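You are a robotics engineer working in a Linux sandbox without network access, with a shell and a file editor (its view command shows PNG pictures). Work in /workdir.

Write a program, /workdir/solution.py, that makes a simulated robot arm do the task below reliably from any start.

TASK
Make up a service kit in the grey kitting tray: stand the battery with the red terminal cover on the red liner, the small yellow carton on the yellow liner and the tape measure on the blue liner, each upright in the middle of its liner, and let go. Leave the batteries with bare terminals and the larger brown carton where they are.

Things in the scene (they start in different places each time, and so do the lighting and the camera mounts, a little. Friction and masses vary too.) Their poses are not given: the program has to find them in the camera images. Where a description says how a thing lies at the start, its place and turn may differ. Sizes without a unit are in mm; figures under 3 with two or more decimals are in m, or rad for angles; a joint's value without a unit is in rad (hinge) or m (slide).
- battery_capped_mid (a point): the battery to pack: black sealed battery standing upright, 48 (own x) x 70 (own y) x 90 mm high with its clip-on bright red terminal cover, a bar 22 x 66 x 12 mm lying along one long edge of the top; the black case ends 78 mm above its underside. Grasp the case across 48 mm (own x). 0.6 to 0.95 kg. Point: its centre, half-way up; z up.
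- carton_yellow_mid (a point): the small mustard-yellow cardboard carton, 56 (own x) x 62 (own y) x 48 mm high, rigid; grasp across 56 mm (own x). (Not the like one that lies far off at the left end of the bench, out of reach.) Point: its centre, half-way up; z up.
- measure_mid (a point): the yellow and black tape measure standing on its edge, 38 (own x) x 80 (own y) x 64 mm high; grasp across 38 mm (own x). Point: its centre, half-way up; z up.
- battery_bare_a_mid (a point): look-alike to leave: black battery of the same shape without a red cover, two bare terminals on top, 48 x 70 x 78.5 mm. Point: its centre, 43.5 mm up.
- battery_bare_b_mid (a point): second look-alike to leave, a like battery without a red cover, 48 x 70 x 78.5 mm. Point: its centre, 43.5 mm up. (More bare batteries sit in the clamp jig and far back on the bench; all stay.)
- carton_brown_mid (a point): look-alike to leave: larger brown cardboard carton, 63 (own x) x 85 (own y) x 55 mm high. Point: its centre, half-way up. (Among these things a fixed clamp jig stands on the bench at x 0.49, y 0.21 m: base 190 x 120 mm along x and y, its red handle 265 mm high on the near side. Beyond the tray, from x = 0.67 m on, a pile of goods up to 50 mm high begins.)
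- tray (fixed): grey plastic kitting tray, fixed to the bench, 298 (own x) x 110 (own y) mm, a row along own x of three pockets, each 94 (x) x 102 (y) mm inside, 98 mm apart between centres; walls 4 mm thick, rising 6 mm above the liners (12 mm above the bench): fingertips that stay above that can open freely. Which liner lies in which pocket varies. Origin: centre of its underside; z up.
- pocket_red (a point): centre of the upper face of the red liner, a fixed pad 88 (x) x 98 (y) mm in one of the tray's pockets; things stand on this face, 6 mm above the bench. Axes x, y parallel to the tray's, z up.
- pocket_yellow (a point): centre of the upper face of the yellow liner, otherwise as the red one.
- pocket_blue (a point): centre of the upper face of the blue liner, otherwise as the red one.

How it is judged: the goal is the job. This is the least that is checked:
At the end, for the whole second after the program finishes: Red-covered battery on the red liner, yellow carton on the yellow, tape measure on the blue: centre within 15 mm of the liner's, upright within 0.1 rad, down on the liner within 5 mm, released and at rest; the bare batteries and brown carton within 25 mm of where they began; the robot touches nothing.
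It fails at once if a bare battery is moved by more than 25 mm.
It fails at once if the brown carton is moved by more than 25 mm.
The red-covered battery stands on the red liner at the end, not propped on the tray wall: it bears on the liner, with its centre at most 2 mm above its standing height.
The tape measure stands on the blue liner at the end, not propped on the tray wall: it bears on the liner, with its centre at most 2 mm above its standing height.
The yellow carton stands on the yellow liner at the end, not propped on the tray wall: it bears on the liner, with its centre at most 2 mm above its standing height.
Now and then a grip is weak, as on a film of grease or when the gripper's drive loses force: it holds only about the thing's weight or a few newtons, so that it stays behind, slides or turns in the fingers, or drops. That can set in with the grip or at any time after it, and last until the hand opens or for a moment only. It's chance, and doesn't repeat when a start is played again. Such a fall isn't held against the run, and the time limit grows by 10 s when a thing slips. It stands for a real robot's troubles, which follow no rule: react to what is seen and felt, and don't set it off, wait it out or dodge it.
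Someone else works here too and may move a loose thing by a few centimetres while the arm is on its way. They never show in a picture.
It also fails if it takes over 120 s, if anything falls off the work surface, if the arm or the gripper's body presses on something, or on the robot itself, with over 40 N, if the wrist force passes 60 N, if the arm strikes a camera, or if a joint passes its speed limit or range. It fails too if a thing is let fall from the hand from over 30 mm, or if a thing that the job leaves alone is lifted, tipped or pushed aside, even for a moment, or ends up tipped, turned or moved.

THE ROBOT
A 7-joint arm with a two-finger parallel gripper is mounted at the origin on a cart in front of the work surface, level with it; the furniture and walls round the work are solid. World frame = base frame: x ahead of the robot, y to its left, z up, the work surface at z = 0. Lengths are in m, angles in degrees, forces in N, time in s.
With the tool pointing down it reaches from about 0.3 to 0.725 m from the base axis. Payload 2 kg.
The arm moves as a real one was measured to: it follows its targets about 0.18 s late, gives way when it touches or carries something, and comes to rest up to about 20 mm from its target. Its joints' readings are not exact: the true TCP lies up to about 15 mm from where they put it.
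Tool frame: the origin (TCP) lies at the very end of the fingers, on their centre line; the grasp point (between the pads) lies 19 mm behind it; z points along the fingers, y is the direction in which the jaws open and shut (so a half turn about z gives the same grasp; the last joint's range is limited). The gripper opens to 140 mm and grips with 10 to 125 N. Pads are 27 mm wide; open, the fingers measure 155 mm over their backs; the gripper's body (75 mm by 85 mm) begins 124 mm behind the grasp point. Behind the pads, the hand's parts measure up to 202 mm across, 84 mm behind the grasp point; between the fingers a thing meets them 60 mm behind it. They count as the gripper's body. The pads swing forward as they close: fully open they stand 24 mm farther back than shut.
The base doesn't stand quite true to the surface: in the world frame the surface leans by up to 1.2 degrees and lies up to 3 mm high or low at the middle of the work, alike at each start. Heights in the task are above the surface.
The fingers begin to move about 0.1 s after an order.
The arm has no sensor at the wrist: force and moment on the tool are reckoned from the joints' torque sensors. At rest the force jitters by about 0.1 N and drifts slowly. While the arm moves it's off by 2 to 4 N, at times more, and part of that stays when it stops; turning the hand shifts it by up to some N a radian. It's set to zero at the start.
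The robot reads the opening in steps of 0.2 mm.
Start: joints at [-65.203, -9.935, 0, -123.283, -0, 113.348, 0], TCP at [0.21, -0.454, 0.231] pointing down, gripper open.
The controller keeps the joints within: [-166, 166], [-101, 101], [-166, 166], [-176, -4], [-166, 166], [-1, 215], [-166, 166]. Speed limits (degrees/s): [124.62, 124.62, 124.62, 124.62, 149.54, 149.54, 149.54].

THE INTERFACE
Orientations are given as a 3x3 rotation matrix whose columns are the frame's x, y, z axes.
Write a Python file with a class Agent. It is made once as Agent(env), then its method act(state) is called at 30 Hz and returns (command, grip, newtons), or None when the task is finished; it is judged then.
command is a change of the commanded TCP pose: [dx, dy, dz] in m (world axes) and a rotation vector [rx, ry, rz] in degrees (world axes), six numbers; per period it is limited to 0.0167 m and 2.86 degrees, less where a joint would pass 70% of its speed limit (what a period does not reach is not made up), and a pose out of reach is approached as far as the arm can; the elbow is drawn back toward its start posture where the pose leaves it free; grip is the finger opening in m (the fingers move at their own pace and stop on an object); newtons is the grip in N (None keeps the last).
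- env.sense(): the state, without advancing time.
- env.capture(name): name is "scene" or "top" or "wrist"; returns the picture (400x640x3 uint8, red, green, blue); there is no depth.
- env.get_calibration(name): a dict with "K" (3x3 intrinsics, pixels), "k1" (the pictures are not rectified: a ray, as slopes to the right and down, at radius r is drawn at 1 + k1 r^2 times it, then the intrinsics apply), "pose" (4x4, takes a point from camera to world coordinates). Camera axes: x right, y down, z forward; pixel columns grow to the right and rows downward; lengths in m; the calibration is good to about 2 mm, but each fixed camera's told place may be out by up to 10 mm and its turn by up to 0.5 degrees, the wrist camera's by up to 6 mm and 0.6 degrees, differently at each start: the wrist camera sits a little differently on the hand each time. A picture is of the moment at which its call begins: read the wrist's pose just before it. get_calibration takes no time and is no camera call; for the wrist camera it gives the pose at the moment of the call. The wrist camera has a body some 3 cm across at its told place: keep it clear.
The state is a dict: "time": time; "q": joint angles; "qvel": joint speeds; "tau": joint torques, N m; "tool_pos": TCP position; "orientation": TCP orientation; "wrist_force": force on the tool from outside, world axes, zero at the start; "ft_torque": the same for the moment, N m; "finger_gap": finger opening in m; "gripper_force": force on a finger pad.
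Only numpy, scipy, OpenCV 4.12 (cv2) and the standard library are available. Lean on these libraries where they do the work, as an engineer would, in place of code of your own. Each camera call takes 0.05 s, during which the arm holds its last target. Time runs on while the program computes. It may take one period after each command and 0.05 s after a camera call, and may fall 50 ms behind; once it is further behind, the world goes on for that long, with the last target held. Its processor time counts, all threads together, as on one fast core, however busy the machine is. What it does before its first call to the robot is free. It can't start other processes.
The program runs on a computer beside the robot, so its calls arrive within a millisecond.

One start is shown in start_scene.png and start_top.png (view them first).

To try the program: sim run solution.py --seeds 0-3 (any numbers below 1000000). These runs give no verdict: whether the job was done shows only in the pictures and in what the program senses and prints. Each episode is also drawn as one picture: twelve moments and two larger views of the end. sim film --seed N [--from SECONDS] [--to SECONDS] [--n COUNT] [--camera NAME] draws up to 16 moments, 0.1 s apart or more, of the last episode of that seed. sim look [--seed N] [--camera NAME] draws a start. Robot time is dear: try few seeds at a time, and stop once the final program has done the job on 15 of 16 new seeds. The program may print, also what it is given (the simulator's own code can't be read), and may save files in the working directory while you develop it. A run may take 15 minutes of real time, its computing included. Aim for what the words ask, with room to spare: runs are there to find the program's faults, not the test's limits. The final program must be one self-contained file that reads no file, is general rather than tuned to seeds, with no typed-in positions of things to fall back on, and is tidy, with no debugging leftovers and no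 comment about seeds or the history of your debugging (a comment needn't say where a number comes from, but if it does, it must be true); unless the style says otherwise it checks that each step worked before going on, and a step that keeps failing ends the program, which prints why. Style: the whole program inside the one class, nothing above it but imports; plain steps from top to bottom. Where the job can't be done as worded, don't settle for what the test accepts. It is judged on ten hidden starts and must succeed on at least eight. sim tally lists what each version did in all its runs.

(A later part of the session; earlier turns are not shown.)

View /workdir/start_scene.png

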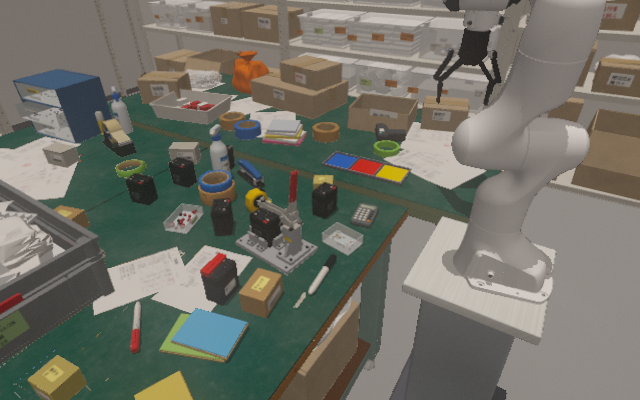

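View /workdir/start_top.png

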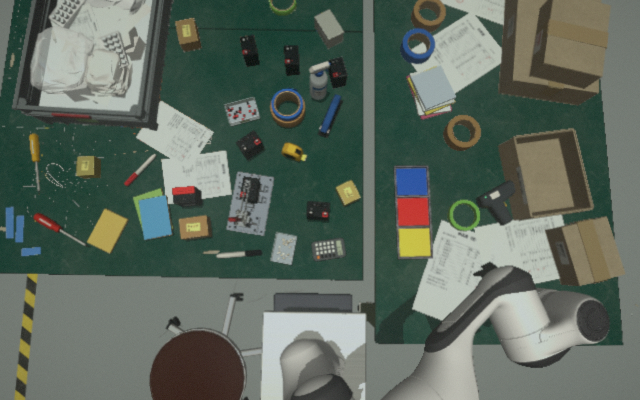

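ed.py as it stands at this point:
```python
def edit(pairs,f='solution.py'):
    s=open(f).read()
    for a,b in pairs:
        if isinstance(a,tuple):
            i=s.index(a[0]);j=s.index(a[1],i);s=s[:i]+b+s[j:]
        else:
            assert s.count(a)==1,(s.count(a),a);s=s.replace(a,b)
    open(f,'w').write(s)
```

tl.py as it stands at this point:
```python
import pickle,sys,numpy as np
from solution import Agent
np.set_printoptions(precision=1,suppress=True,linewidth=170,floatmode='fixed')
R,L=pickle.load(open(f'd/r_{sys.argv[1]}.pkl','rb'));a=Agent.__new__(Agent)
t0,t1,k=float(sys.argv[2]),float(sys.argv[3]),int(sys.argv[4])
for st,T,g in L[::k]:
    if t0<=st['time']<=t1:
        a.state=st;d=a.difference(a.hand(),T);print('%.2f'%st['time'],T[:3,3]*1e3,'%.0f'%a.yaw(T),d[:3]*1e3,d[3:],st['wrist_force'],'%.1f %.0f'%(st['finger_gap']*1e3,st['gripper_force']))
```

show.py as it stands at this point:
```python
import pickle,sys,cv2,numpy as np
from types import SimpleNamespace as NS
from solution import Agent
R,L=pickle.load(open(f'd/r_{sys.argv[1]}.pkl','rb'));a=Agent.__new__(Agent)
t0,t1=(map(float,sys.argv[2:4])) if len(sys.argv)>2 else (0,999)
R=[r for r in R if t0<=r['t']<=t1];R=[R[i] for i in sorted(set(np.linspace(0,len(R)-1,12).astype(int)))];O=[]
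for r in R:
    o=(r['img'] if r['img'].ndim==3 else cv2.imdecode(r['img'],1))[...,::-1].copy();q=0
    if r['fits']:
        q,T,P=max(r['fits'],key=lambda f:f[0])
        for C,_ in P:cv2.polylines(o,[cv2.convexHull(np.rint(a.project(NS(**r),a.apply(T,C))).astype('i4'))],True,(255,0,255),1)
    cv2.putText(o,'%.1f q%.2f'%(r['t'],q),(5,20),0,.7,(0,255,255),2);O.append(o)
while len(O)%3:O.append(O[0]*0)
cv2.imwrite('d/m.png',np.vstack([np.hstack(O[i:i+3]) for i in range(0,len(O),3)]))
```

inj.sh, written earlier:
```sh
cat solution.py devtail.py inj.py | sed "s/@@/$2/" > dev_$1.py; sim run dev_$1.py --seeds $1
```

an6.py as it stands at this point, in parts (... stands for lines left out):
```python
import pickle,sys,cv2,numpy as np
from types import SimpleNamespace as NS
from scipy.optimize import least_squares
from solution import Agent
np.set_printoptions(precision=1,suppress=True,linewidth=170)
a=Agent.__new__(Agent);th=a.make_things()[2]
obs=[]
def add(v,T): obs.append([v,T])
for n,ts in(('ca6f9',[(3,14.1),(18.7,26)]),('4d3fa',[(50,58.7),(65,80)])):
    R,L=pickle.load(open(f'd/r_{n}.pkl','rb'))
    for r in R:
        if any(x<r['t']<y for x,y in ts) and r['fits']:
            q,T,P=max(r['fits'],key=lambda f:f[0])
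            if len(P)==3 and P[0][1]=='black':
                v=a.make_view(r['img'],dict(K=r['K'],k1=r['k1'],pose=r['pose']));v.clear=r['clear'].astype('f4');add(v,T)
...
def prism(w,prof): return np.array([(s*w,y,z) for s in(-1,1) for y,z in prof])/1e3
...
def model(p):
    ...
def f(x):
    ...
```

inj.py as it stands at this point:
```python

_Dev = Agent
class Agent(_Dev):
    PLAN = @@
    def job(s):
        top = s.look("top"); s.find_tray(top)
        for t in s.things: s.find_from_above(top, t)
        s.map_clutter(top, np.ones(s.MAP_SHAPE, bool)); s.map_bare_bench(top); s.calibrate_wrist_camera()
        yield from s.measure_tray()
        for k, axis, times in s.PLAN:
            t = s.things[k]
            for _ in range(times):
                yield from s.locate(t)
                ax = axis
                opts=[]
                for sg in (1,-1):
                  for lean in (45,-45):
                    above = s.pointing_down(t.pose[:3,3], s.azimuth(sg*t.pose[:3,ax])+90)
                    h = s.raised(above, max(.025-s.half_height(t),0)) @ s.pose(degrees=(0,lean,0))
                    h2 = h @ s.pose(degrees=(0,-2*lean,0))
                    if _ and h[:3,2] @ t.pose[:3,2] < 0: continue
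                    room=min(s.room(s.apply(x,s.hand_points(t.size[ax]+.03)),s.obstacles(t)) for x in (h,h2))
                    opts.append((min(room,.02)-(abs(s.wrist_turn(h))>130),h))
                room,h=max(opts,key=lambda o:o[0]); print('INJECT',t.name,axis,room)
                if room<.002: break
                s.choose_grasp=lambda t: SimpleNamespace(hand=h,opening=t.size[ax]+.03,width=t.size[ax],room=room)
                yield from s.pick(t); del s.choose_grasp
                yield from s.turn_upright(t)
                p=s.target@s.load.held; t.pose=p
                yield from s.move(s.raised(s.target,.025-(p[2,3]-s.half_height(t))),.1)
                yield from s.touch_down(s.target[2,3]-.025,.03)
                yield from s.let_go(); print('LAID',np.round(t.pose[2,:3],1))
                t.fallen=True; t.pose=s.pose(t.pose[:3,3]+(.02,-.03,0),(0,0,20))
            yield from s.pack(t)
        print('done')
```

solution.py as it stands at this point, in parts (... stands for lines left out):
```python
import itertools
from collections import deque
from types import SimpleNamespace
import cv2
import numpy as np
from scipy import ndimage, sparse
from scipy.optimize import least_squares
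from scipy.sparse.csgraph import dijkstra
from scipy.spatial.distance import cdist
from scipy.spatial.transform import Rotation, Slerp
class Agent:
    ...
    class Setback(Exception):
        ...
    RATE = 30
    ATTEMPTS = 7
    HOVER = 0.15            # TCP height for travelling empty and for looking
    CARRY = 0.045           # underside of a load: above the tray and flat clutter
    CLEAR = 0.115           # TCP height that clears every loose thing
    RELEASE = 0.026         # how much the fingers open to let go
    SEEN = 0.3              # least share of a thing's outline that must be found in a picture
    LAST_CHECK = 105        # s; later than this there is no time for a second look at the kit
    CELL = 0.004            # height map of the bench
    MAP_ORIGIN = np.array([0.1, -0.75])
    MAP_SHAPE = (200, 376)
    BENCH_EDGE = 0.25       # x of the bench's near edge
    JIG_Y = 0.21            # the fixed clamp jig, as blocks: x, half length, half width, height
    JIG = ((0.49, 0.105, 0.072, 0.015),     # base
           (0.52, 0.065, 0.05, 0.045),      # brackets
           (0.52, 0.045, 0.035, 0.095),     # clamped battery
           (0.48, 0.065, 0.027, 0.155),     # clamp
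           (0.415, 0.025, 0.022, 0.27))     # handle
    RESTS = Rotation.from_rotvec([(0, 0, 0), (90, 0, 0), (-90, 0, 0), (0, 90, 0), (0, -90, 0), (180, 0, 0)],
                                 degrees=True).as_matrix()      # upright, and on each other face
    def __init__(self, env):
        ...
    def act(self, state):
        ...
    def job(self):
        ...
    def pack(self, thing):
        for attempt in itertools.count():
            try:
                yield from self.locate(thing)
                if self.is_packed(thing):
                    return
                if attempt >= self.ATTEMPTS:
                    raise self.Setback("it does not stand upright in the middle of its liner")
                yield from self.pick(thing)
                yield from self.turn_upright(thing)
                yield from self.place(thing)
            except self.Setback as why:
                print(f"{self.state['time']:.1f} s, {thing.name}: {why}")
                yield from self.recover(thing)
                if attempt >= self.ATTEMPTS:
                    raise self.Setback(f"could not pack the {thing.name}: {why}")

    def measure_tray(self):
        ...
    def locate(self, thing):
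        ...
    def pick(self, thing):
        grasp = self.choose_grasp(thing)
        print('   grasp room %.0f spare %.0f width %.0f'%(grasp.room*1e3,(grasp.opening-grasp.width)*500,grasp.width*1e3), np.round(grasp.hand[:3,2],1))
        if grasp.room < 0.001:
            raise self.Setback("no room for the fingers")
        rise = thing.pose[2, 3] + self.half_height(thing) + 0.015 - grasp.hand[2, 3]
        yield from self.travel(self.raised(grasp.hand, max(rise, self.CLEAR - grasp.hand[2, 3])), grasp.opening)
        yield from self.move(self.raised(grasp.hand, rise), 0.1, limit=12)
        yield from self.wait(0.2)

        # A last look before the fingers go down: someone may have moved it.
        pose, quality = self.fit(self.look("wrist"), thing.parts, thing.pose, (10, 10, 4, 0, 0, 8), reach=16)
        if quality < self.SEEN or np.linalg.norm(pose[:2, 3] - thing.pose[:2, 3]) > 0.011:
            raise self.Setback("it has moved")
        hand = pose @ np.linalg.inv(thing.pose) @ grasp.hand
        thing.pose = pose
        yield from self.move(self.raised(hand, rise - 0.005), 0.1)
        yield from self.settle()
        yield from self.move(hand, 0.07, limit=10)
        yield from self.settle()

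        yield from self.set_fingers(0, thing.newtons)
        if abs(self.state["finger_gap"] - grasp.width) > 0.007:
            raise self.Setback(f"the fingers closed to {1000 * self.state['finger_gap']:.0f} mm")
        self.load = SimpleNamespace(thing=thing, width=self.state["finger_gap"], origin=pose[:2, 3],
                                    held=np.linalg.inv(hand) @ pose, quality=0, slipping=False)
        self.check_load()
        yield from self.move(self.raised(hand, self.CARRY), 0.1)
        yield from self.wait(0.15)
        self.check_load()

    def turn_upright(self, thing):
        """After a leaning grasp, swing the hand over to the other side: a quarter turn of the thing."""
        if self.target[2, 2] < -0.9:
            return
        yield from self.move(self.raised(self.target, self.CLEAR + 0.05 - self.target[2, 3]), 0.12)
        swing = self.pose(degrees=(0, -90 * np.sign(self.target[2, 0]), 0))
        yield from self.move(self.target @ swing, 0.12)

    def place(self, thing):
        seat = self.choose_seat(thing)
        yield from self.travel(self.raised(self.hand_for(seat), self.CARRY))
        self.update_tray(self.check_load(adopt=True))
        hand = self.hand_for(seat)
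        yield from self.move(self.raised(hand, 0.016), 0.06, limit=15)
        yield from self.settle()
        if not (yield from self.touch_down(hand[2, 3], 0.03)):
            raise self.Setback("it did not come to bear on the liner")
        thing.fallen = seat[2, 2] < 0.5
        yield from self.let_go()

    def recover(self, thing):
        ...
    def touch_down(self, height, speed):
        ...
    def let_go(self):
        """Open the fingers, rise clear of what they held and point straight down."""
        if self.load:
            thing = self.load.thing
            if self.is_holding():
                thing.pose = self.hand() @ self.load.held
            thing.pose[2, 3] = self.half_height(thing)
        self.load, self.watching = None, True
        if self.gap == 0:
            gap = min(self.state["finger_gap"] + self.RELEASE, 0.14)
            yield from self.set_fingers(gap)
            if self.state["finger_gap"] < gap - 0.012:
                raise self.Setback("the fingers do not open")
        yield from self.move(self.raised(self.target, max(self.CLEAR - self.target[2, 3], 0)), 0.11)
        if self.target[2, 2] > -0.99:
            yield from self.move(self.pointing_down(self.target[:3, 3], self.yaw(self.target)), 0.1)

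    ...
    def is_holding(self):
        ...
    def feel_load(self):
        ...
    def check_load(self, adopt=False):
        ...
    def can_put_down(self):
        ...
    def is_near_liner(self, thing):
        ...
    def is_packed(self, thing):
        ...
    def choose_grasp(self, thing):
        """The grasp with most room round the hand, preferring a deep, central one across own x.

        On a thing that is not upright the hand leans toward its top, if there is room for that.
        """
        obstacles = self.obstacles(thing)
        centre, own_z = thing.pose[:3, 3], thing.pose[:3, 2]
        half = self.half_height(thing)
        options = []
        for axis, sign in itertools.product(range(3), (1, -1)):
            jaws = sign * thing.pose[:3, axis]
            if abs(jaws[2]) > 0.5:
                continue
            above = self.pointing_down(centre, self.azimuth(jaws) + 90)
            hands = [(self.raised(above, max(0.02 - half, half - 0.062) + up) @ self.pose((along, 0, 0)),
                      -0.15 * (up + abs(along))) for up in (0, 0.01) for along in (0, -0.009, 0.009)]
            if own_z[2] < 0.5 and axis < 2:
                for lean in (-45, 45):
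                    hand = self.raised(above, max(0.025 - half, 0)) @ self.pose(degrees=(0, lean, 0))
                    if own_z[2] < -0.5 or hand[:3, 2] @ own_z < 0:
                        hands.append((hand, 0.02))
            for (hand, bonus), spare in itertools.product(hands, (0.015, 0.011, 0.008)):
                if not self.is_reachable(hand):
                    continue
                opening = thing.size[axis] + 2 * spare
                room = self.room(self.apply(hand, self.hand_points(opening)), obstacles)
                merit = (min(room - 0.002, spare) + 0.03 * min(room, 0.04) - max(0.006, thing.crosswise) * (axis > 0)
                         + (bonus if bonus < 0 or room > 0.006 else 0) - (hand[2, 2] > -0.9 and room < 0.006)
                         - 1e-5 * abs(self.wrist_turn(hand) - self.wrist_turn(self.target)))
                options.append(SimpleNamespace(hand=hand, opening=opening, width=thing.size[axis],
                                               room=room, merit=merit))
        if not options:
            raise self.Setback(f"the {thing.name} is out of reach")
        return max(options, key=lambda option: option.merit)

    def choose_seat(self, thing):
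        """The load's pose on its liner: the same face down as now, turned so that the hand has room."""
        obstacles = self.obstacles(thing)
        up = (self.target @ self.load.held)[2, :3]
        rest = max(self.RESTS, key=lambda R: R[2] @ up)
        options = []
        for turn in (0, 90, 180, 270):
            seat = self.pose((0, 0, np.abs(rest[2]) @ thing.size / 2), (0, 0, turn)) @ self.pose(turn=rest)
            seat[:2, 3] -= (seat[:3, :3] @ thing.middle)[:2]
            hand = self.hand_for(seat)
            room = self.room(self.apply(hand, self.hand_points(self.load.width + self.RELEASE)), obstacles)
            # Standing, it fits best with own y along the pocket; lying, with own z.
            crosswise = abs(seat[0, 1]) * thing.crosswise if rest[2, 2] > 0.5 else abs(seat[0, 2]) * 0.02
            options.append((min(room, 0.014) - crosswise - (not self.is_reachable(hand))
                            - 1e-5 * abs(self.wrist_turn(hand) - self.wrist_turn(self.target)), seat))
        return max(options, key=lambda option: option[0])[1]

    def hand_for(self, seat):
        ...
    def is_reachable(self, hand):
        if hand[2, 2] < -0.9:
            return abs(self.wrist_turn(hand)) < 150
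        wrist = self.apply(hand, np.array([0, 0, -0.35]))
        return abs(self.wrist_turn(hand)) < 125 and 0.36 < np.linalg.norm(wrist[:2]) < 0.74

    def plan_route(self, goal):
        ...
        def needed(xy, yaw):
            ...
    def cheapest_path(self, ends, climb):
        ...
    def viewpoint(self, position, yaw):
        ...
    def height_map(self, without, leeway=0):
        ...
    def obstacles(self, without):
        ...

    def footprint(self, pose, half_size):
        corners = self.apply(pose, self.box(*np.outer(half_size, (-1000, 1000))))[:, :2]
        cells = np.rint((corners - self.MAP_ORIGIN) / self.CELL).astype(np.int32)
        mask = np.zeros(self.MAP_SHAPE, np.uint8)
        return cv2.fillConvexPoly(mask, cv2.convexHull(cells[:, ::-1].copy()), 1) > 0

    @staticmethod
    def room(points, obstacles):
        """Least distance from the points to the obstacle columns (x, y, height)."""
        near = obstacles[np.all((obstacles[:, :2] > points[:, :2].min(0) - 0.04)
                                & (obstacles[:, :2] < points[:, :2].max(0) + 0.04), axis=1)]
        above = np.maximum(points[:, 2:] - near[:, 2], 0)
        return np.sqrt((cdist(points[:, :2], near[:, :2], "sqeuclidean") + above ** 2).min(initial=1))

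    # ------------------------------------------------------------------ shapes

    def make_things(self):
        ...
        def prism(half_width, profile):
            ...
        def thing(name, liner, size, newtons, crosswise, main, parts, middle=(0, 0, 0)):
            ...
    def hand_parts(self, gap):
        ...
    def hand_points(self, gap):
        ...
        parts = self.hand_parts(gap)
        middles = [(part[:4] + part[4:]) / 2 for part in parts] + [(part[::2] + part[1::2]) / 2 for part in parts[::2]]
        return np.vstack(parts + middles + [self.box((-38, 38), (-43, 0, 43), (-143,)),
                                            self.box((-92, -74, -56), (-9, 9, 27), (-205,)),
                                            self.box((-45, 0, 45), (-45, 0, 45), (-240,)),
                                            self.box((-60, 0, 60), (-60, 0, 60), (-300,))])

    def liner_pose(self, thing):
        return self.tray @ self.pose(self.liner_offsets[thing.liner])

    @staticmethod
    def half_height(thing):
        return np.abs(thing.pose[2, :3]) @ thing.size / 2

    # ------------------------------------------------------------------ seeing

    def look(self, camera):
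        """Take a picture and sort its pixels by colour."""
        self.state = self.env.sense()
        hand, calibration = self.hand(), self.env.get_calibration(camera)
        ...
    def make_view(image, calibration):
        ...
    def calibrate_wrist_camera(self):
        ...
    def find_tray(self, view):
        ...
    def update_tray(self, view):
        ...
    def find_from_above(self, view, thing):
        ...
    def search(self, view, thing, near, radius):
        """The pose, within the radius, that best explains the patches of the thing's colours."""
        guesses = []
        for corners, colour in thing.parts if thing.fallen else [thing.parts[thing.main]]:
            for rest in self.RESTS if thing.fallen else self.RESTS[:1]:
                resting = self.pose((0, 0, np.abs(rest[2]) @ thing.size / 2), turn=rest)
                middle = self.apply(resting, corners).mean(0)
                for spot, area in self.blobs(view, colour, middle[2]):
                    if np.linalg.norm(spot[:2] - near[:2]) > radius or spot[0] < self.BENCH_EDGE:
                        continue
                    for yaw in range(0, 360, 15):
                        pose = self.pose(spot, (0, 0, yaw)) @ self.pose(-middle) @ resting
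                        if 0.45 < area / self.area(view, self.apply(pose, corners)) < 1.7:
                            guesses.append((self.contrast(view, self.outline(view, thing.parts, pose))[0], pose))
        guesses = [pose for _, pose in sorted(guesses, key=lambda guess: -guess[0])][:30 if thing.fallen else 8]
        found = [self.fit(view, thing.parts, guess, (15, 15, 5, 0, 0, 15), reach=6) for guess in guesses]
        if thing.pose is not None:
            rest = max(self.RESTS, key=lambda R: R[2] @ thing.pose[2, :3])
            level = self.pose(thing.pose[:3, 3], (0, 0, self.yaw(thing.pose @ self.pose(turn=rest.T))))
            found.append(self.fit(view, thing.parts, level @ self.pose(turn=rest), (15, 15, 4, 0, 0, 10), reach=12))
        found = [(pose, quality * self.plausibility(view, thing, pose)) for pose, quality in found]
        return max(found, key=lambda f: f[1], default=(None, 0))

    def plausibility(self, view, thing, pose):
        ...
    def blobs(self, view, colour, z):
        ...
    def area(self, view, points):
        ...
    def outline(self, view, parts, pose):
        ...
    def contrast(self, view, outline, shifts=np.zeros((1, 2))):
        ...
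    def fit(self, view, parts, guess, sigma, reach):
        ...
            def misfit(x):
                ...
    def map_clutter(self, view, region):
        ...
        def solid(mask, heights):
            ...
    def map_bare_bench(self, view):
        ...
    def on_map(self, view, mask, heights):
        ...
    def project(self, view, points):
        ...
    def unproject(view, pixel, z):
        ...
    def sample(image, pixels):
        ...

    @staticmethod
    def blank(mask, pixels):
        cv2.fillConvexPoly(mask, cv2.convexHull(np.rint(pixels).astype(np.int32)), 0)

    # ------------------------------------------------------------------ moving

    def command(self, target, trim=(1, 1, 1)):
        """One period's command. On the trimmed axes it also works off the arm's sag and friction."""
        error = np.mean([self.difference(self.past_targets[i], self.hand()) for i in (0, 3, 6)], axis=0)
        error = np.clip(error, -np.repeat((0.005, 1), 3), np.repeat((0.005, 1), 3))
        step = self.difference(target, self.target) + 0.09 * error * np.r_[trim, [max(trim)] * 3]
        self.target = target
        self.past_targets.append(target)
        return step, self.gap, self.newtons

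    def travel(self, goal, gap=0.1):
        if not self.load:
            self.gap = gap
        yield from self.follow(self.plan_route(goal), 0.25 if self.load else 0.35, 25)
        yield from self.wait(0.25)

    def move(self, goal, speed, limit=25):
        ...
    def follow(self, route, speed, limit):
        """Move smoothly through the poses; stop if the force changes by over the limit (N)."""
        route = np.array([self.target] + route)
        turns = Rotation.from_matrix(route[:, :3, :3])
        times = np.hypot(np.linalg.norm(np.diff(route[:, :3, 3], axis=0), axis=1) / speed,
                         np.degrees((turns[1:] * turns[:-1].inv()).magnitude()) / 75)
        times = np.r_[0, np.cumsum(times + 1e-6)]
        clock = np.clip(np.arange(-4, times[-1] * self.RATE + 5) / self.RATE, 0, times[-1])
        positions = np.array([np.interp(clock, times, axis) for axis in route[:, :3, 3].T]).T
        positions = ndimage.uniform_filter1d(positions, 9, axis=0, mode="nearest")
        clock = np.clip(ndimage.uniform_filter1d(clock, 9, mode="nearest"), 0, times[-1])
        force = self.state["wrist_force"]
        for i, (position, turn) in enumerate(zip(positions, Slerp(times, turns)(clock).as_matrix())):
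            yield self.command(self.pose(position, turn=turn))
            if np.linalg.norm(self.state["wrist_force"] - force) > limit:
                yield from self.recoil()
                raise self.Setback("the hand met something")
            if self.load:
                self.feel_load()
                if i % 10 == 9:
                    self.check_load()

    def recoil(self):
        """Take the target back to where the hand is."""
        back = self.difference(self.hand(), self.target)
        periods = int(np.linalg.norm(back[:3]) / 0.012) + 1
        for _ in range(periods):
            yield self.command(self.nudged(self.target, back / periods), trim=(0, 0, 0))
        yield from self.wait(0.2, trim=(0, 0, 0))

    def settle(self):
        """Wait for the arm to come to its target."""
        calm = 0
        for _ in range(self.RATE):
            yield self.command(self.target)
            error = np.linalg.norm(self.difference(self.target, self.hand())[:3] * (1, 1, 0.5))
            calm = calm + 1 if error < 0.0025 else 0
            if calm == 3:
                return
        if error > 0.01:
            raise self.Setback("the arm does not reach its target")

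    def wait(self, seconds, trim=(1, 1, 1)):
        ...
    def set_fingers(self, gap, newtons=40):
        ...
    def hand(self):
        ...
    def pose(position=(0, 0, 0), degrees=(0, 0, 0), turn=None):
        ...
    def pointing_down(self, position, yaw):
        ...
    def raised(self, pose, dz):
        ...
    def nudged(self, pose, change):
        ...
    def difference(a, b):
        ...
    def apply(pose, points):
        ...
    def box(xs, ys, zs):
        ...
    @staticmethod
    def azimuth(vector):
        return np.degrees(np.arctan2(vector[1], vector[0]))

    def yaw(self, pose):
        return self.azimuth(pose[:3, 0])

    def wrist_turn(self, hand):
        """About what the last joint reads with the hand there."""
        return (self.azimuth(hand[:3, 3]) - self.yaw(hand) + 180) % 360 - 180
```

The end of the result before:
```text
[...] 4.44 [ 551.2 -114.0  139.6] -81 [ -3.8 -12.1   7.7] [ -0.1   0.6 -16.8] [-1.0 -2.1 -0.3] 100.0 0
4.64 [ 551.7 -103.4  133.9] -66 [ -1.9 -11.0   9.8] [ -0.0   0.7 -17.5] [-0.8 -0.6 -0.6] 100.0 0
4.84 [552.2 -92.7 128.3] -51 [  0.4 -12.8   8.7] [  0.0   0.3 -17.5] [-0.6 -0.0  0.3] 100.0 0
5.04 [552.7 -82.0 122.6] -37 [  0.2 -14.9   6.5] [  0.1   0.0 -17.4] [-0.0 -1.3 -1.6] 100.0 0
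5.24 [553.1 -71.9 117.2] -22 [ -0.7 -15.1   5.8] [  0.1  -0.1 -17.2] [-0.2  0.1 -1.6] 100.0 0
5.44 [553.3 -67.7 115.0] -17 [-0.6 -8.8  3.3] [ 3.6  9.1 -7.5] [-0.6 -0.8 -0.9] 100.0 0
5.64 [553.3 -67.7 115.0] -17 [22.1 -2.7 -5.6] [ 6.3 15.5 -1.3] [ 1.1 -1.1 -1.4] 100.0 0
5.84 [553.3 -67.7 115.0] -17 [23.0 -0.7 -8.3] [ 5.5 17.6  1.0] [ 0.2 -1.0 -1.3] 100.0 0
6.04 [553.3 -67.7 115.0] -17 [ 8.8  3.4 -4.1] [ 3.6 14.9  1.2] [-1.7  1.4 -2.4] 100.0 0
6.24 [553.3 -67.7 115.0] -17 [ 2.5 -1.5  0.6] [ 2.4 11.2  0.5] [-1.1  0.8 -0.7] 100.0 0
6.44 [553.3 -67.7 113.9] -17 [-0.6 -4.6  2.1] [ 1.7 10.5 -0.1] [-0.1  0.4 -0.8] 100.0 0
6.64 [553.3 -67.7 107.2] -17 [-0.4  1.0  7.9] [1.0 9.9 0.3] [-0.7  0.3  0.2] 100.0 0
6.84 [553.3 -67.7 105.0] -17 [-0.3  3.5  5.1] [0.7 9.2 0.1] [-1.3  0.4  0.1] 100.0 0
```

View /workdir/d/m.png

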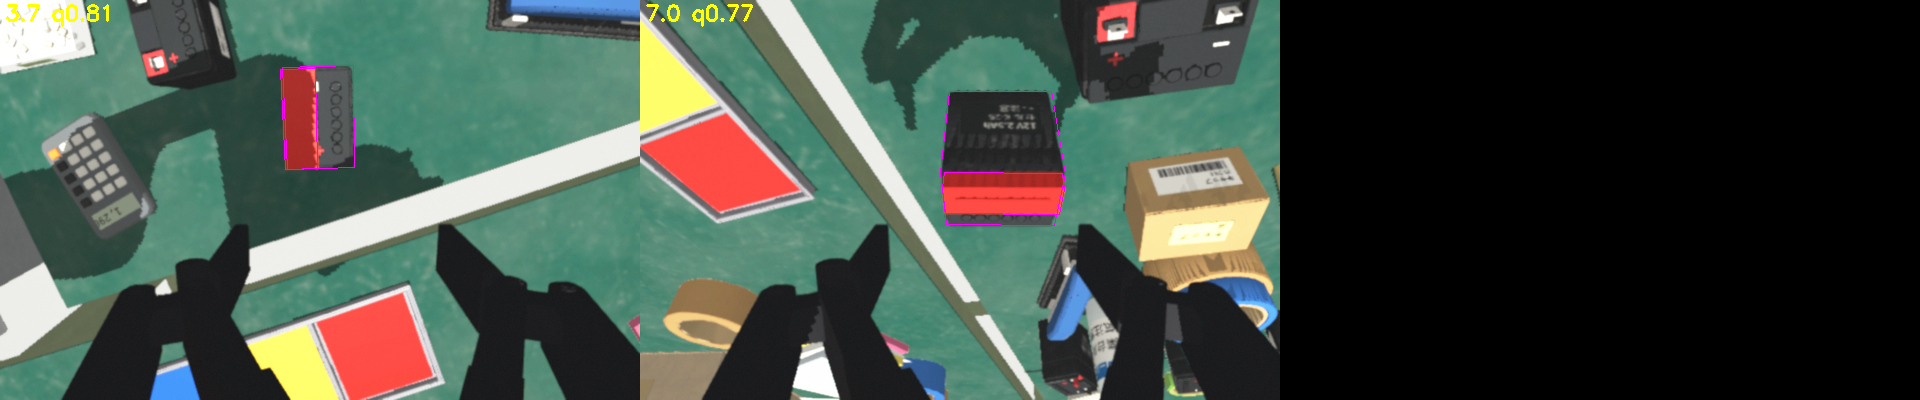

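```bash
cd /workdir; cat > e7.py <<'E'
from ed import edit
edit([
("""        if quality < self.SEEN or np.linalg.norm(pose[:2, 3] - thing.pose[:2, 3]) > 0.011:
""","""        allowed = 0.022 if self.leans(grasp.hand) else 0.012        # the arm's own error changes as it leans
        if quality < self.SEEN or np.linalg.norm(pose[:2, 3] - thing.pose[:2, 3]) > allowed:
"""),
("        if self.target[2, 2] < -0.9:\n            return\n","        if not self.leans(self.target):\n            return\n"),
("        if self.target[2, 2] > -0.99:","        if self.leans(self.target):"),
("(hand[2, 2] > -0.9 and room < 0.006)","(self.leans(hand) and room < 0.006)"),
("        if hand[2, 2] < -0.9:","        if not self.leans(hand):"),
("    def wrist_turn(","    @staticmethod\n    def leans(hand):\n        return hand[2, 2] > -0.95\n\n    def wrist_turn("),
("""                         np.degrees((turns[1:] * turns[:-1].inv()).magnitude()) / 75)""","""                         np.linalg.norm((turns[1:] * turns[:-1].inv()).as_rotvec(degrees=True) / (32, 32, 75), axis=1))"""),
])
E
python3 e7.py; sh inj.sh 3 "[(0,1,1)]";  sh inj.sh 12 "[(1,1,1)]"
```

```text
seed 3: ran (11.84 s, 0.42 s of it while the program computed)
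  peaks (forces smoothed over 0.04 s; joint_speed as a share of its limit): {'wrist_N': 2.68, 'joint_speed': 0.7}; upsets: ['battery_capped was moved 25 mm at 2.9 s']
  printed:
       at 3.8 battery [ 0.553 -0.068  0.045] 163 [0. 0. 1.] 0.84
    INJECT battery 1 0.003374284010470662
       grasp room 3 spare 15 width 70 [ 0.7 -0.2 -0.7]
    Stopped: the arm does not reach its target
    log 4d3fa
seed 3 drawn, picture: /workdir/pics/film_30_3.png
1 run
seed 12: ran (95.22 s, 3.32 s of it while the program computed)
  peaks (forces smoothed over 0.04 s; joint_speed as a share of its limit): {'wrist_N': 7.27, 'joint_speed': 0.7}
  printed:
       at 3.8 carton [ 0.609 -0.041  0.023] 166 [0. 0. 1.] 1.03
    INJECT carton 1 0.003840133616895951
       grasp room 4 spare 15 width 62 [ 0.7 -0.2 -0.7]
       touch 4.4
    LAID [ 1.  -0.   0.1]
       at 23.5 carton [ 0.602 -0.059  0.032] 20 [0. 0. 1.] 0
    23.5 s, carton: not seen where it was expected
       at 29.8 carton [ 0.585 -0.035  0.031] -104 [ 0. -1.  0.] 1.01
       grasp room 21 spare 15 width 56 [-0. -0. -1.]
    32.5 s, carton: it has moved
       at 34.0 carton [ 0.585 -0.035  0.031] -104 [ 0. -1.  0.] 0
    34.0 s, carton: not seen where it was expected
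       at 40.3 carton [ 0.587 -0.033  0.027] -13 [1. 0. 0.] 0.91
       grasp room 29 spare 15 width 62 [-0. -0. -1.]
    44.5 s, carton: the arm does not reach its target
       at 46.0 carton [ 0.59  -0.03   0.031] -12 [1. 0. 0.] 1.0
       grasp room 35 spare 15 width 62 [-0. -0. -1.]
       touch -4.3
       at 59.0 carton [ 0.558 -0.307  0.032] -97 [1. 0. 0.] 0.98
       on liner carton [-1.3  1.2 25. ] -101.1
       grasp room 42 spare 15 width 62 [-0.1 -0.7 -0.7]
    76.4 s, carton: the arm does not reach its target
       touch 3.7
       at 81.1 carton [ 0.548 -0.288  0.03 ] 76 [0. 0. 1.] 0.7
       on liner carton [-18.9  14.   22.8] 82.8
       grasp room 1000 spare 15 width 56 [-0. -0. -1.]
       touch 7.2
       at 93.6 carton [ 0.562 -0.31   0.027] -7 [0. 0. 1.] 0.98
       on liner carton [ 2.5 -1.9 20.1] -0.4
    done
    log 64931
seed 12 drawn, picture: /workdir/pics/film_31_12.png
1 run
```

```bash
cd /workdir; python3 tl.py 4d3fa 5 12 8;python3 tl.py 64931 41 45 8; python3 tl.py 64931 66 78 10; python3 - <<'E'
import pickle,numpy as np
R,L=pickle.load(open('d/r_64931.pkl','rb'))
for st,T,g in L[::30]:
    if 60<st['time']<80 or 18<st['time']<25 or 41<st['time']<45: print(round(st['time']),st['q'].round())
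E
python3 show.py 64931 20 47
```

View /workdir/d/m.png

```text
5.16 [552.9 -76.7 119.8] -29 [ -0.4 -15.4   6.1] [  0.1  -0.1 -17.3] [-0.2 -1.1 -1.8] 100.0 0
5.42 [553.3 -67.9 115.1] -17 [ -1.0 -10.3   3.8] [ 1.3  2.8 -9.9] [-0.7 -1.1 -1.2] 100.0 0
5.69 [553.4 -67.7 115.0] -17 [12.5 -0.2 -5.9] [ 2.9  6.4 -1.0] [ 0.3 -0.9 -1.1] 100.0 0
5.96 [553.4 -67.7 115.0] -17 [11.1  3.6 -7.1] [2.7 7.3 1.1] [ 0.7 -0.5 -2.1] 100.0 0
6.22 [553.4 -67.7 115.0] -17 [ 5.3 -0.5 -1.4] [1.4 7.4 1.1] [-0.3  0.5 -1.2] 100.0 0
6.49 [553.4 -67.7 115.0] -17 [0.1 0.8 1.7] [1.5 7.2 0.5] [-0.4  0.2 -1.2] 100.0 0
6.76 [553.4 -67.7 115.0] -17 [-2.1  1.3  4.9] [3.0 8.3 0.0] [-0.8  0.4 -1.0] 100.0 0
7.03 [553.4 -67.7 115.0] -17 [-0.8  2.7  5.5] [2.2 5.0 0.1] [-1.8 -0.3 -1.0] 100.0 0
7.29 [553.4 -67.7 112.8] -17 [-6.3 -0.5  1.0] [ 1.0  4.2 -0.8] [-1.0 -0.7 -1.0] 100.0 0
7.56 [553.4 -67.7 105.1] -17 [-2.7 -0.5  6.0] [ 0.3  3.4 -0.5] [-1.3 -0.8 -1.1] 100.0 0
7.88 [553.4 -67.4 104.9] -17 [-0.8 -2.5  0.4] [-0.2  2.7 -0.2] [-0.9 -0.4 -0.9] 100.0 0
8.14 [554.5 -56.6  98.9] -16 [-0.5 -9.6  5.5] [-0.1  2.0 -0.6] [-1.2 -1.5 -1.2] 100.0 0
8.41 [554.8 -53.5  97.2] -16 [ 0.1 -0.5  1.5] [0.1 1.4 0.1] [-0.3 -1.7 -1.6] 100.0 0
8.68 [554.8 -53.5  89.9] -16 [-0.4 -0.5  6.9] [-0.2  0.7  0.0] [-0.8 -0.7 -1.7] 100.0 0
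8.94 [554.8 -53.5  71.5] -16 [ 0.0 -5.9 15.5] [-1.3  0.0 -0.7] [-0.5  0.4 -1.4] 100.0 0
9.21 [554.8 -53.5  52.8] -16 [-3.2 -2.4 17.7] [-1.1  1.1 -0.5] [-1.8 -0.7 -1.1] 100.0 0
9.47 [554.8 -53.5  42.3] -16 [ 3.4  4.6 20.8] [-0.2  1.4 -0.1] [-2.1 -0.7 -1.5] 100.0 0
9.74 [554.8 -53.5  42.2] -16 [ 7.1  5.7 18.8] [ 0.2  1.4 -0.2] [-1.7 -0.6 -1.1] 100.0 0
10.01 [554.8 -53.5  42.2] -16 [ 7.1  5.2 19.0] [ 0.2  1.4 -0.3] [-1.7 -0.2 -1.1] 100.0 0
10.28 [554.8 -53.5  42.2] -16 [ 7.6  3.7 20.1] [ 0.1  1.3 -0.4] [-1.4 -0.2 -1.8] 100.0 0
10.54 [554.8 -53.5  42.2] -16 [ 9.1  1.8 23.6] [-0.1  1.0 -0.4] [-1.9  0.2 -1.9] 100.0 0
41.19 [597.4 -48.8 136.9] -46 [ 84.0 -17.1   8.4] [ -0.2   0.8 -15.4] [-0.7 -0.8  0.8] 91.9 0
41.46 [591.3 -39.5 123.9] -26 [ 81.6 -12.3   8.5] [ -0.2   0.9 -17.7] [-0.9 -0.1  0.1] 91.9 0
41.73 [587.3 -33.5 115.3] -13 [75.8 -5.0  6.0] [  0.2   0.2 -11.2] [-0.7 -0.9  0.9] 91.9 0
41.99 [587.1 -33.3 115.0] -13 [66.9 -0.8  1.5] [ 0.3 -0.0 -1.6] [-0.4 -0.7  0.0] 91.9 0
42.26 [587.1 -33.3 109.4] -13 [62.4 -0.4  7.4] [ 0.2 -0.1  0.1] [-2.0  0.1 -0.2] 91.9 0
42.52 [587.1 -33.3  85.0] -13 [58.5  0.6 23.3] [ 0.2 -0.2  0.4] [-2.3 -0.4  1.9] 91.9 0
42.79 [587.1 -33.3  70.3] -13 [50.5  0.8 15.3] [ 0.1 -0.1  0.4] [-1.7 -0.6  0.6] 91.9 0
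43.06 [587.1 -33.3  70.1] -13 [45.8 -0.2  0.3] [-0.0  0.2  0.4] [-1.0 -1.2 -0.5] 91.9 0
43.38 [590.0 -27.9  68.2] -12 [42.8 -6.1  0.4] [-0.2  0.1  0.1] [-0.7 -1.4 -0.8] 91.9 0
43.64 [590.6 -26.6  67.8] -12 [41.8 -2.4 -0.9] [-0.3  0.0  0.5] [-0.5 -1.1 -0.2] 91.9 0
43.91 [590.6 -26.6  67.8] -12 [40.2 -2.1 -2.4] [-0.5  0.1  0.6] [-0.2 -1.0 -0.5] 91.9 0
44.17 [590.6 -26.6  67.8] -12 [37.0 -3.6 -1.0] [-0.6  0.1  0.4] [ 0.1 -0.5 -1.5] 91.9 0
44.44 [590.6 -26.6  67.8] -12 [33.3 -1.2  0.6] [-0.2  0.0  0.1] [-0.1 -1.6 -1.2] 91.9 0
44.71 [590.6 -26.6  76.4] -12 [29.5  0.2 -8.0] [-0.0  0.0 -0.2] [ 0.1 -0.8 -1.3] 91.9 0
44.98 [590.6 -26.6 104.0] -12 [ 31.0  -0.2 -25.6] [-0.1 -0.8 -0.3] [-0.6 -0.4 -3.0] 91.9 0
66.03 [ 568.0 -304.4   92.3] -97 [  6.9   0.0 -11.9] [ 0.0 -0.6  0.1] [-0.7  0.3 -0.1] 60.7 40
66.41 [ 568.0 -304.4  130.9] -97 [  3.3  -0.8 -27.9] [-0.2  0.2 -0.1] [-1.0  0.8 -2.0] 60.7 40
66.79 [ 568.0 -304.4  163.0] -97 [  1.4  -1.5 -14.7] [-0.2 -0.1 -0.1] [-1.5  1.0 -1.1] 60.7 40
67.17 [ 568.0 -304.4  165.0] -97 [-1.5 -0.4 -1.5] [-2.4  0.2 -0.0] [-1.8 -0.8 -0.7] 60.7 40
67.56 [ 568.0 -304.4  165.0] -97 [-11.0   4.6  -4.4] [-7.0  2.3 -0.7] [-1.3  1.8 -1.2] 60.7 40
67.94 [ 568.0 -304.4  165.0] -97 [-10.8  -4.5   2.4] [-7.2  1.7 -0.4] [-0.8  1.3 -1.8] 60.7 40
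68.33 [ 568.0 -304.4  165.0] -97 [-8.3 -0.0  0.6] [-7.4  1.0 -0.0] [-1.2  0.8 -1.3] 60.7 40
68.71 [ 568.0 -304.4  165.0] -97 [-3.3 -0.8  3.5] [-8.0 -0.4 -0.1] [-1.2  0.5 -1.8] 60.7 40
69.09 [ 568.0 -304.4  165.0] -97 [-1.9 -0.9 -0.4] [-8.1  0.8 -0.3] [-1.6  0.3 -0.6] 60.7 40
69.47 [ 568.0 -304.4  165.0] -97 [-0.5 -1.2 -2.1] [-8.0  1.3 -0.2] [-1.5  1.5 -0.6] 60.7 40
69.86 [ 568.0 -304.4  165.0] -97 [-0.1 -0.5 -1.7] [-7.9  1.3 -0.1] [-2.2  1.4 -0.9] 60.7 40
70.24 [ 568.0 -304.4  165.0] -97 [ 0.7  0.8 -1.8] [-7.5  1.2 -0.1] [-2.1  2.4 -1.1] 60.7 40
70.62 [ 568.0 -304.4  162.2] -97 [ 1.9 -2.3 -1.8] [-1.8 -0.3  0.5] [-2.3  0.8 -1.8] 60.7 40
71.01 [ 568.0 -304.4   98.9] -97 [ 3.7 -0.4 48.5] [ 0.0 -0.5  0.3] [-0.9  0.0  0.0] 60.7 40
71.39 [ 567.3 -304.8   70.3] -80 [ 1.1  5.6 15.0] [  1.2   0.5 -15.2] [-2.0  1.2 -0.8] 60.7 40
71.78 [ 566.1 -305.4   70.3] -55 [-7.8 27.1 12.1] [ -0.5  -0.1 -26.7] [-0.9  2.1 -0.3] 60.7 40
72.16 [ 564.9 -306.0   70.3] -30 [-44.0  52.9   3.2] [  1.0  -2.8 -30.3] [-1.2  0.1  0.0] 60.7 40
72.54 [ 563.7 -306.6   70.3] -5 [-63.3  73.2 -10.6] [  1.9  -3.7 -30.2] [-1.0 -1.7 -2.0] 60.7 40
72.92 [ 562.5 -307.2   70.3] 20 [-58.5  73.3  -9.3] [  1.9  -3.6 -29.6] [-0.4 -0.2 -1.3] 60.7 40
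73.31 [ 561.3 -307.8   70.3] 45 [-42.4  68.9  -5.0] [  2.1  -3.0 -29.1] [ 0.4 -0.2 -1.9] 60.7 40
73.69 [ 560.2 -308.4   70.3] 70 [-40.0  64.7  -1.2] [  1.2  -1.1 -28.2] [ 0.2  0.5 -0.6] 60.7 40
74.08 [ 559.5 -308.7   75.3] 84 [-43.4  57.4  -2.7] [  0.2  -0.6 -17.6] [ 1.4 -0.8 -0.8] 60.7 40
74.41 [ 559.5 -308.7   75.6] 84 [-55.7  53.9   4.7] [ -0.1   0.4 -13.1] [0.3 0.5 0.3] 60.7 40
74.79 [ 564.9 -306.8   65.1] 84 [-56.8  46.6  11.3] [  0.1  -0.0 -12.1] [-0.2  1.0  0.6] 60.7 40
75.17 [ 573.0 -304.0   49.4] 84 [-59.2  43.8  13.3] [  0.3  -0.0 -10.8] [-0.7 -0.7  1.2] 60.7 40
75.56 [ 574.1 -303.7   47.3] 84 [-50.8  41.0  -0.2] [ 0.1  0.1 -9.9] [-0.1  0.6 -0.0] 60.7 40
75.89 [ 574.1 -303.7   47.3] 84 [-45.2  36.2   0.9] [-0.1 -0.2 -9.2] [-0.6  1.4 -1.6] 60.7 40
76.22 [ 574.1 -303.7   47.3] 84 [-40.8  31.4   1.3] [-0.1 -0.1 -8.2] [-0.7  0.9 -1.5] 60.7 40
76.56 [ 574.1 -303.7   39.0] 84 [-36.4  27.0   7.9] [ 0.0 -0.0 -7.3] [-0.0  0.6 -0.4] 60.7 40
76.89 [ 574.1 -303.7   22.3] 84 [-32.6  23.0  13.0] [ 0.1  0.1 -6.4] [-1.3  2.1  6.4] 60.9 41
77.22 [ 574.1 -303.7   20.6] 84 [-29.0  20.5   6.1] [-0.1  0.2 -5.6] [0.7 0.8 1.1] 86.7 0
77.56 [ 574.1 -303.7   32.0] 84 [-27.3  17.0 -10.5] [-0.2  0.2 -5.4] [1.3 1.0 0.7] 86.9 0
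77.89 [ 574.1 -303.7   68.3] 84 [-16.8  10.5 -31.4] [-0.5 -0.2 -4.3] [-0.2  0.6 -1.5] 86.9 0
19 [ -9.  70.   7. -29.   1.  63.   8.]
20 [ -9.  72.   7. -29.   1.  64.   8.]
21 [ -8.  69.   7. -27.   1.  60.   8.]
22 [ -7.  74.   3. -10.   2.  52.   8.]
23 [-3. 74. -0. -5.  1. 71. 10.]
24 [ -4.  68.  -3. -14.   2.  78.   9.]
25 [-6. 72. -3. -6.  4. 77. 44.]
42 [ -9.  25.   6. -93.  -3. 117.  32.]
43 [ -10.   21.    8. -103.   -3.  124.   11.]
44 [  -7.   22.    5. -107.   -3.  129.   11.]
45 [  -6.   20.    4. -110.   -2.  130.   11.]
60 [ -22.   19.   -2. -107.  -11.  127.   78.]
61 [  -6.   17.   -6. -117.  -50.  126.  118.]
62 [  -2.   23.   -8. -114.  -54.  123.  124.]
63 [  -1.   25.  -10. -113.  -54.  126.  125.]
64 [   0.   30.  -11. -112.  -54.  128.  127.]
66 [   2.   26.  -13. -112.  -52.  127.  124.]
67 [   3.   18.  -13. -112.  -50.  121.  118.]
68 [  -4.   13.  -13. -111.  -31.  123.   98.]
69 [-22.  18.  -8. -97.   5. 115.  65.]
70 [-44.  41.   2. -66.  26.  86.  51.]
71 [-50.  59.   8. -52.  27.  80.  49.]
73 [-34.  72.  16. -28.  -6.  58.  10.]
74 [-15.  41.  11. -84. -37.  90. -35.]
75 [  -9.   23.    5. -115.  -50.  112.  -46.]
76 [  -4.   27.   -2. -113.  -51.  117.  -46.]
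77 [  -1.   29.   -7. -112.  -51.  121.  -49.]
78 [   1.   30.  -10. -111.  -52.  124.  -51.]
79 [   1.   22.  -11. -110.  -48.  121.  -62.]
80 [ -16.   17.   -7. -108.  -12.  129. -100.]
```

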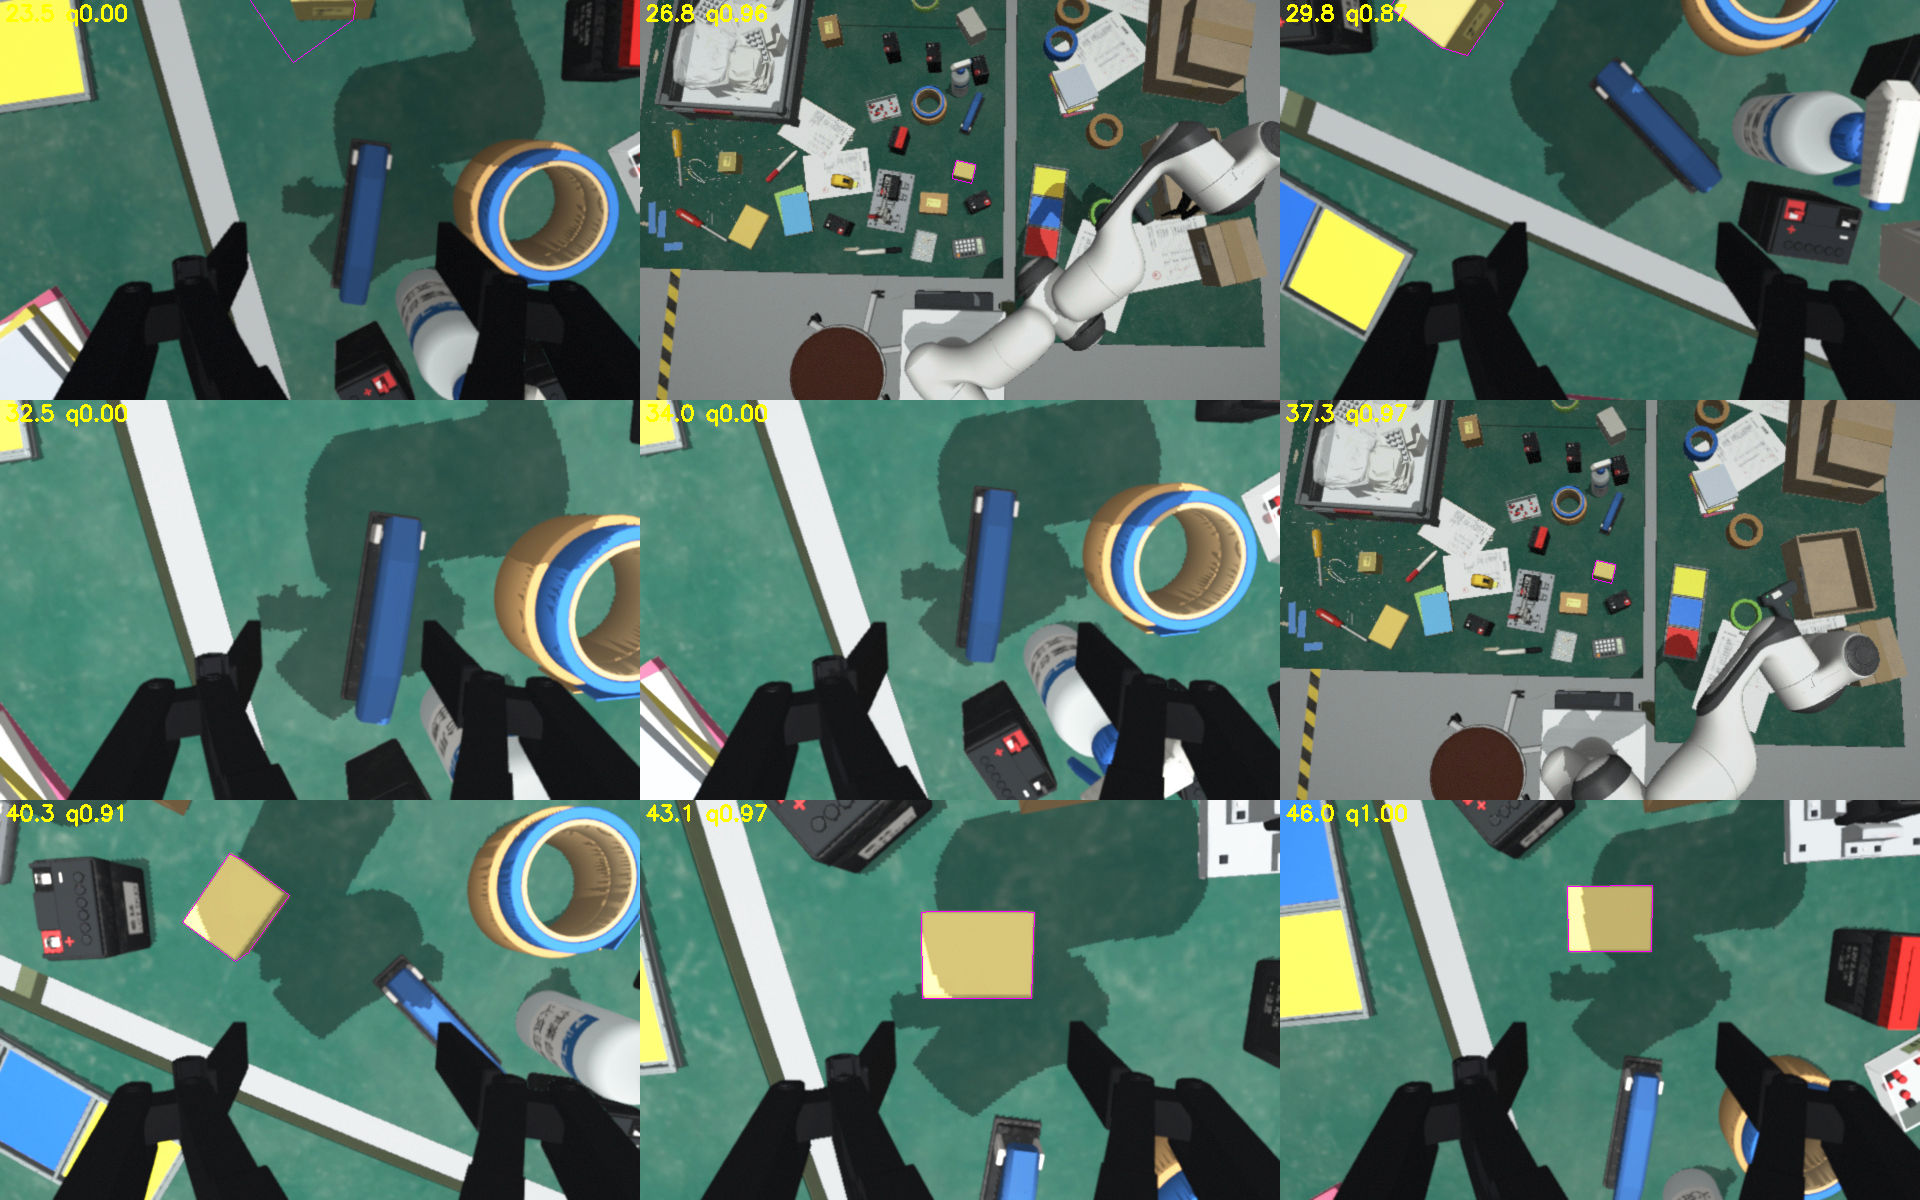

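```bash
cd /workdir; python3 - <<'E'
import pickle,numpy as np
from solution import Agent
a=Agent.__new__(Agent)
for n in('92db6','21a52','ca6f9','d0d35','6d470'):
    R,L=pickle.load(open(f'd/r_{n}.pkl','rb'));E=[]
    for i in range(10,len(L)):
        a.state=L[i][0];E.append(np.mean([a.difference(L[i-10+k][1],a.hand()) for k in(0,3,6)],0))
    E=np.abs(E);print(n,np.percentile(E[:,:3].max(1),[90,99,100]).round(3),np.percentile(E[:,3:].max(1),[90,99,100]).round(1))
E
cat > e8.py <<'E'
from ed import edit
edit([
(("    def turn_upright(","    def place("),""),
("                yield from self.turn_upright(thing)\n",""),
("""held=np.linalg.inv(hand) @ pose, quality=0, slipping=False)
""","""held=np.linalg.inv(hand) @ pose, quality=0, slipping=False)
        # A leaning hand sets down leaning the other way, which gives the thing a quarter turn.
        swing = -90 * np.sign(hand[2, 0]) * self.leans(hand)
        self.load.rest = self.nearest_rest(hand @ self.pose(degrees=(0, swing, 0)) @ self.load.held)
"""),
("""        yield from self.wait(0.15)
        self.check_load()
""","""        yield from self.wait(0.15)
        self.check_load()
        if self.leans(hand):
            yield from self.straighten()
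"""),
("""        yield from self.move(self.raised(self.target, max(self.CLEAR - self.target[2, 3], 0)), 0.11)
        if self.leans(self.target):
            yield from self.move(self.pointing_down(self.target[:3, 3], self.yaw(self.target)), 0.1)
""","""        yield from self.straighten()

    def straighten(self):
        yield from self.move(self.raised(self.target, max(self.CLEAR - self.target[2, 3], 0)), 0.11)
        if self.leans(self.target):
            yield from self.move(self.pointing_down(self.target[:3, 3], self.yaw(self.target)), 0.1)
"""),
("""        up = (self.target @ self.load.held)[2, :3]
        rest = max(self.RESTS, key=lambda R: R[2] @ up)
""","""        rest = self.load.rest
"""),
(": the same face down as now, turned",", turned"),
("rest = max(self.RESTS, key=lambda R: R[2] @ thing.pose[2, :3])","rest = self.nearest_rest(thing.pose)"),
("    def liner_pose(","    def nearest_rest(self, pose):\n        return max(self.RESTS, key=lambda rest: rest[2] @ pose[2, :3])\n\n    def liner_pose("),
("0.36 < np.linalg.norm(wrist[:2])","0.4 < np.linalg.norm(wrist[:2])"),
(("    def command(","        self.target = target\n"),'''    def command(self, target, trim=(1, 1, 1)):
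        """One period's command. On the trimmed axes it also works off the arm's sag and friction."""
        error = self.tracking_error()
        small = np.clip(error, -self.TRIM, self.TRIM) * np.r_[trim, [max(trim)] * 3]
        large = (error - np.clip(error, -3 * self.TRIM, 3 * self.TRIM)) * min(trim)
        step = self.difference(target, self.target) + 0.09 * (small + large)
'''),
("    def travel(",'''    def tracking_error(self):
        """From the hand to where it should be by now, given that it follows late."""
        return np.mean([self.difference(self.past_targets[i], self.hand()) for i in (0, 3, 6)], axis=0)

    def travel('''),
("""            yield self.command(self.pose(position, turn=turn))
""","""            yield self.command(self.pose(position, turn=turn))
            if np.any(np.abs(self.tracking_error()) > 7 * self.TRIM):
                yield from self.settle(2.5)
"""),
("    def settle(self):","    def settle(self, seconds=1):"),
("        for _ in range(self.RATE):\n","        for _ in range(int(seconds * self.RATE)):\n"),
("    CELL = ","    TRIM = np.repeat((0.005, 1.5), 3)       # m, degrees: the usual size of the arm's tracking error\n    CELL = "),
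])
E
python3 e8.py
python3 - <<'E'
s=open('/workdir/inj.py').read()
s=s.replace("-(abs(s.wrist_turn(h))>130)","-(not s.is_reachable(h))-(not s.is_reachable(h2))").replace("yield from s.turn_upright(t)","yield from s.move(s.target@s.pose(degrees=(0,-45*np.sign(h[2,0]),0)),.1)")
s=s.replace("            for _ in range(times):","            if times<0:\n                times=-times; yield from s.pack(t)\n            for _ in range(times):")
open('/workdir/inj.py','w').write(s)
E
sh inj.sh 14 "[(0,0,-1)]"; sh inj.sh 11 "[(1,0,-1)]"
```

```text
92db6 [0.01  0.018 0.023] [1.2 1.9 2.8]
21a52 [0.011 0.017 0.022] [1.1 2.4 2.7]
ca6f9 [0.009 0.013 0.013] [1.2 1.8 2.7]
d0d35 [0.009 0.016 0.024] [1.3 2.3 3.5]
6d470 [0.01  0.014 0.022] [1.1 1.8 3.2]
seed 14: ran (20.93 s, 0.65 s of it while the program computed)
  peaks (forces smoothed over 0.04 s; joint_speed as a share of its limit): {'wrist_N': 9.82, 'joint_speed': 0.5}
  printed:
       at 5.2 battery [ 0.485 -0.027  0.046] 29 [0. 0. 1.] 0.83
       grasp room 37 spare 15 width 70 [ 0. -0. -1.]
       touch -6.0
       at 18.2 battery [ 0.427 -0.366  0.046] 8 [0. 0. 1.] 0.68
       on liner battery [ 3.6  0.9 39.2] 178.9
       at 18.9 battery [ 0.426 -0.366  0.048] 8 [0. 0. 1.] 0.66
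    INJECT battery 0 -0.98
       at 19.5 battery [ 0.426 -0.366  0.049] 8 [0. 0. 1.] 0.64
       on liner battery [ 3.5  0.6 41.7] 179.2
    done
    log 28da1
seed 14 drawn, picture: /workdir/pics/film_32_14.png
1 run
seed 11: ran (20.76 s, 0.88 s of it while the program computed)
  peaks (forces smoothed over 0.04 s; joint_speed as a share of its limit): {'wrist_N': 7.57, 'joint_speed': 0.52}
  printed:
       at 4.6 carton [ 0.483 -0.048  0.022] 49 [0. 0. 1.] 0.98
       grasp room 29 spare 15 width 56 [-0. -0. -1.]
       touch -4.1
       at 17.7 carton [ 0.312 -0.39   0.022] 170 [0. 0. 1.] 0.96
       on liner carton [ 0.2  0.2 18.1] -0.0
       at 18.5 carton [ 0.312 -0.389  0.024] 170 [0. 0. 1.] 0.92
    INJECT carton 0 -0.98
       at 19.3 carton [ 0.312 -0.389  0.024] -10 [0. 0. 1.] 0.93
       on liner carton [ 0.5 -0.1 19.6] 179.6
    done
    log 6d470
seed 11 drawn, picture: /workdir/pics/film_33_11.png
1 run
```

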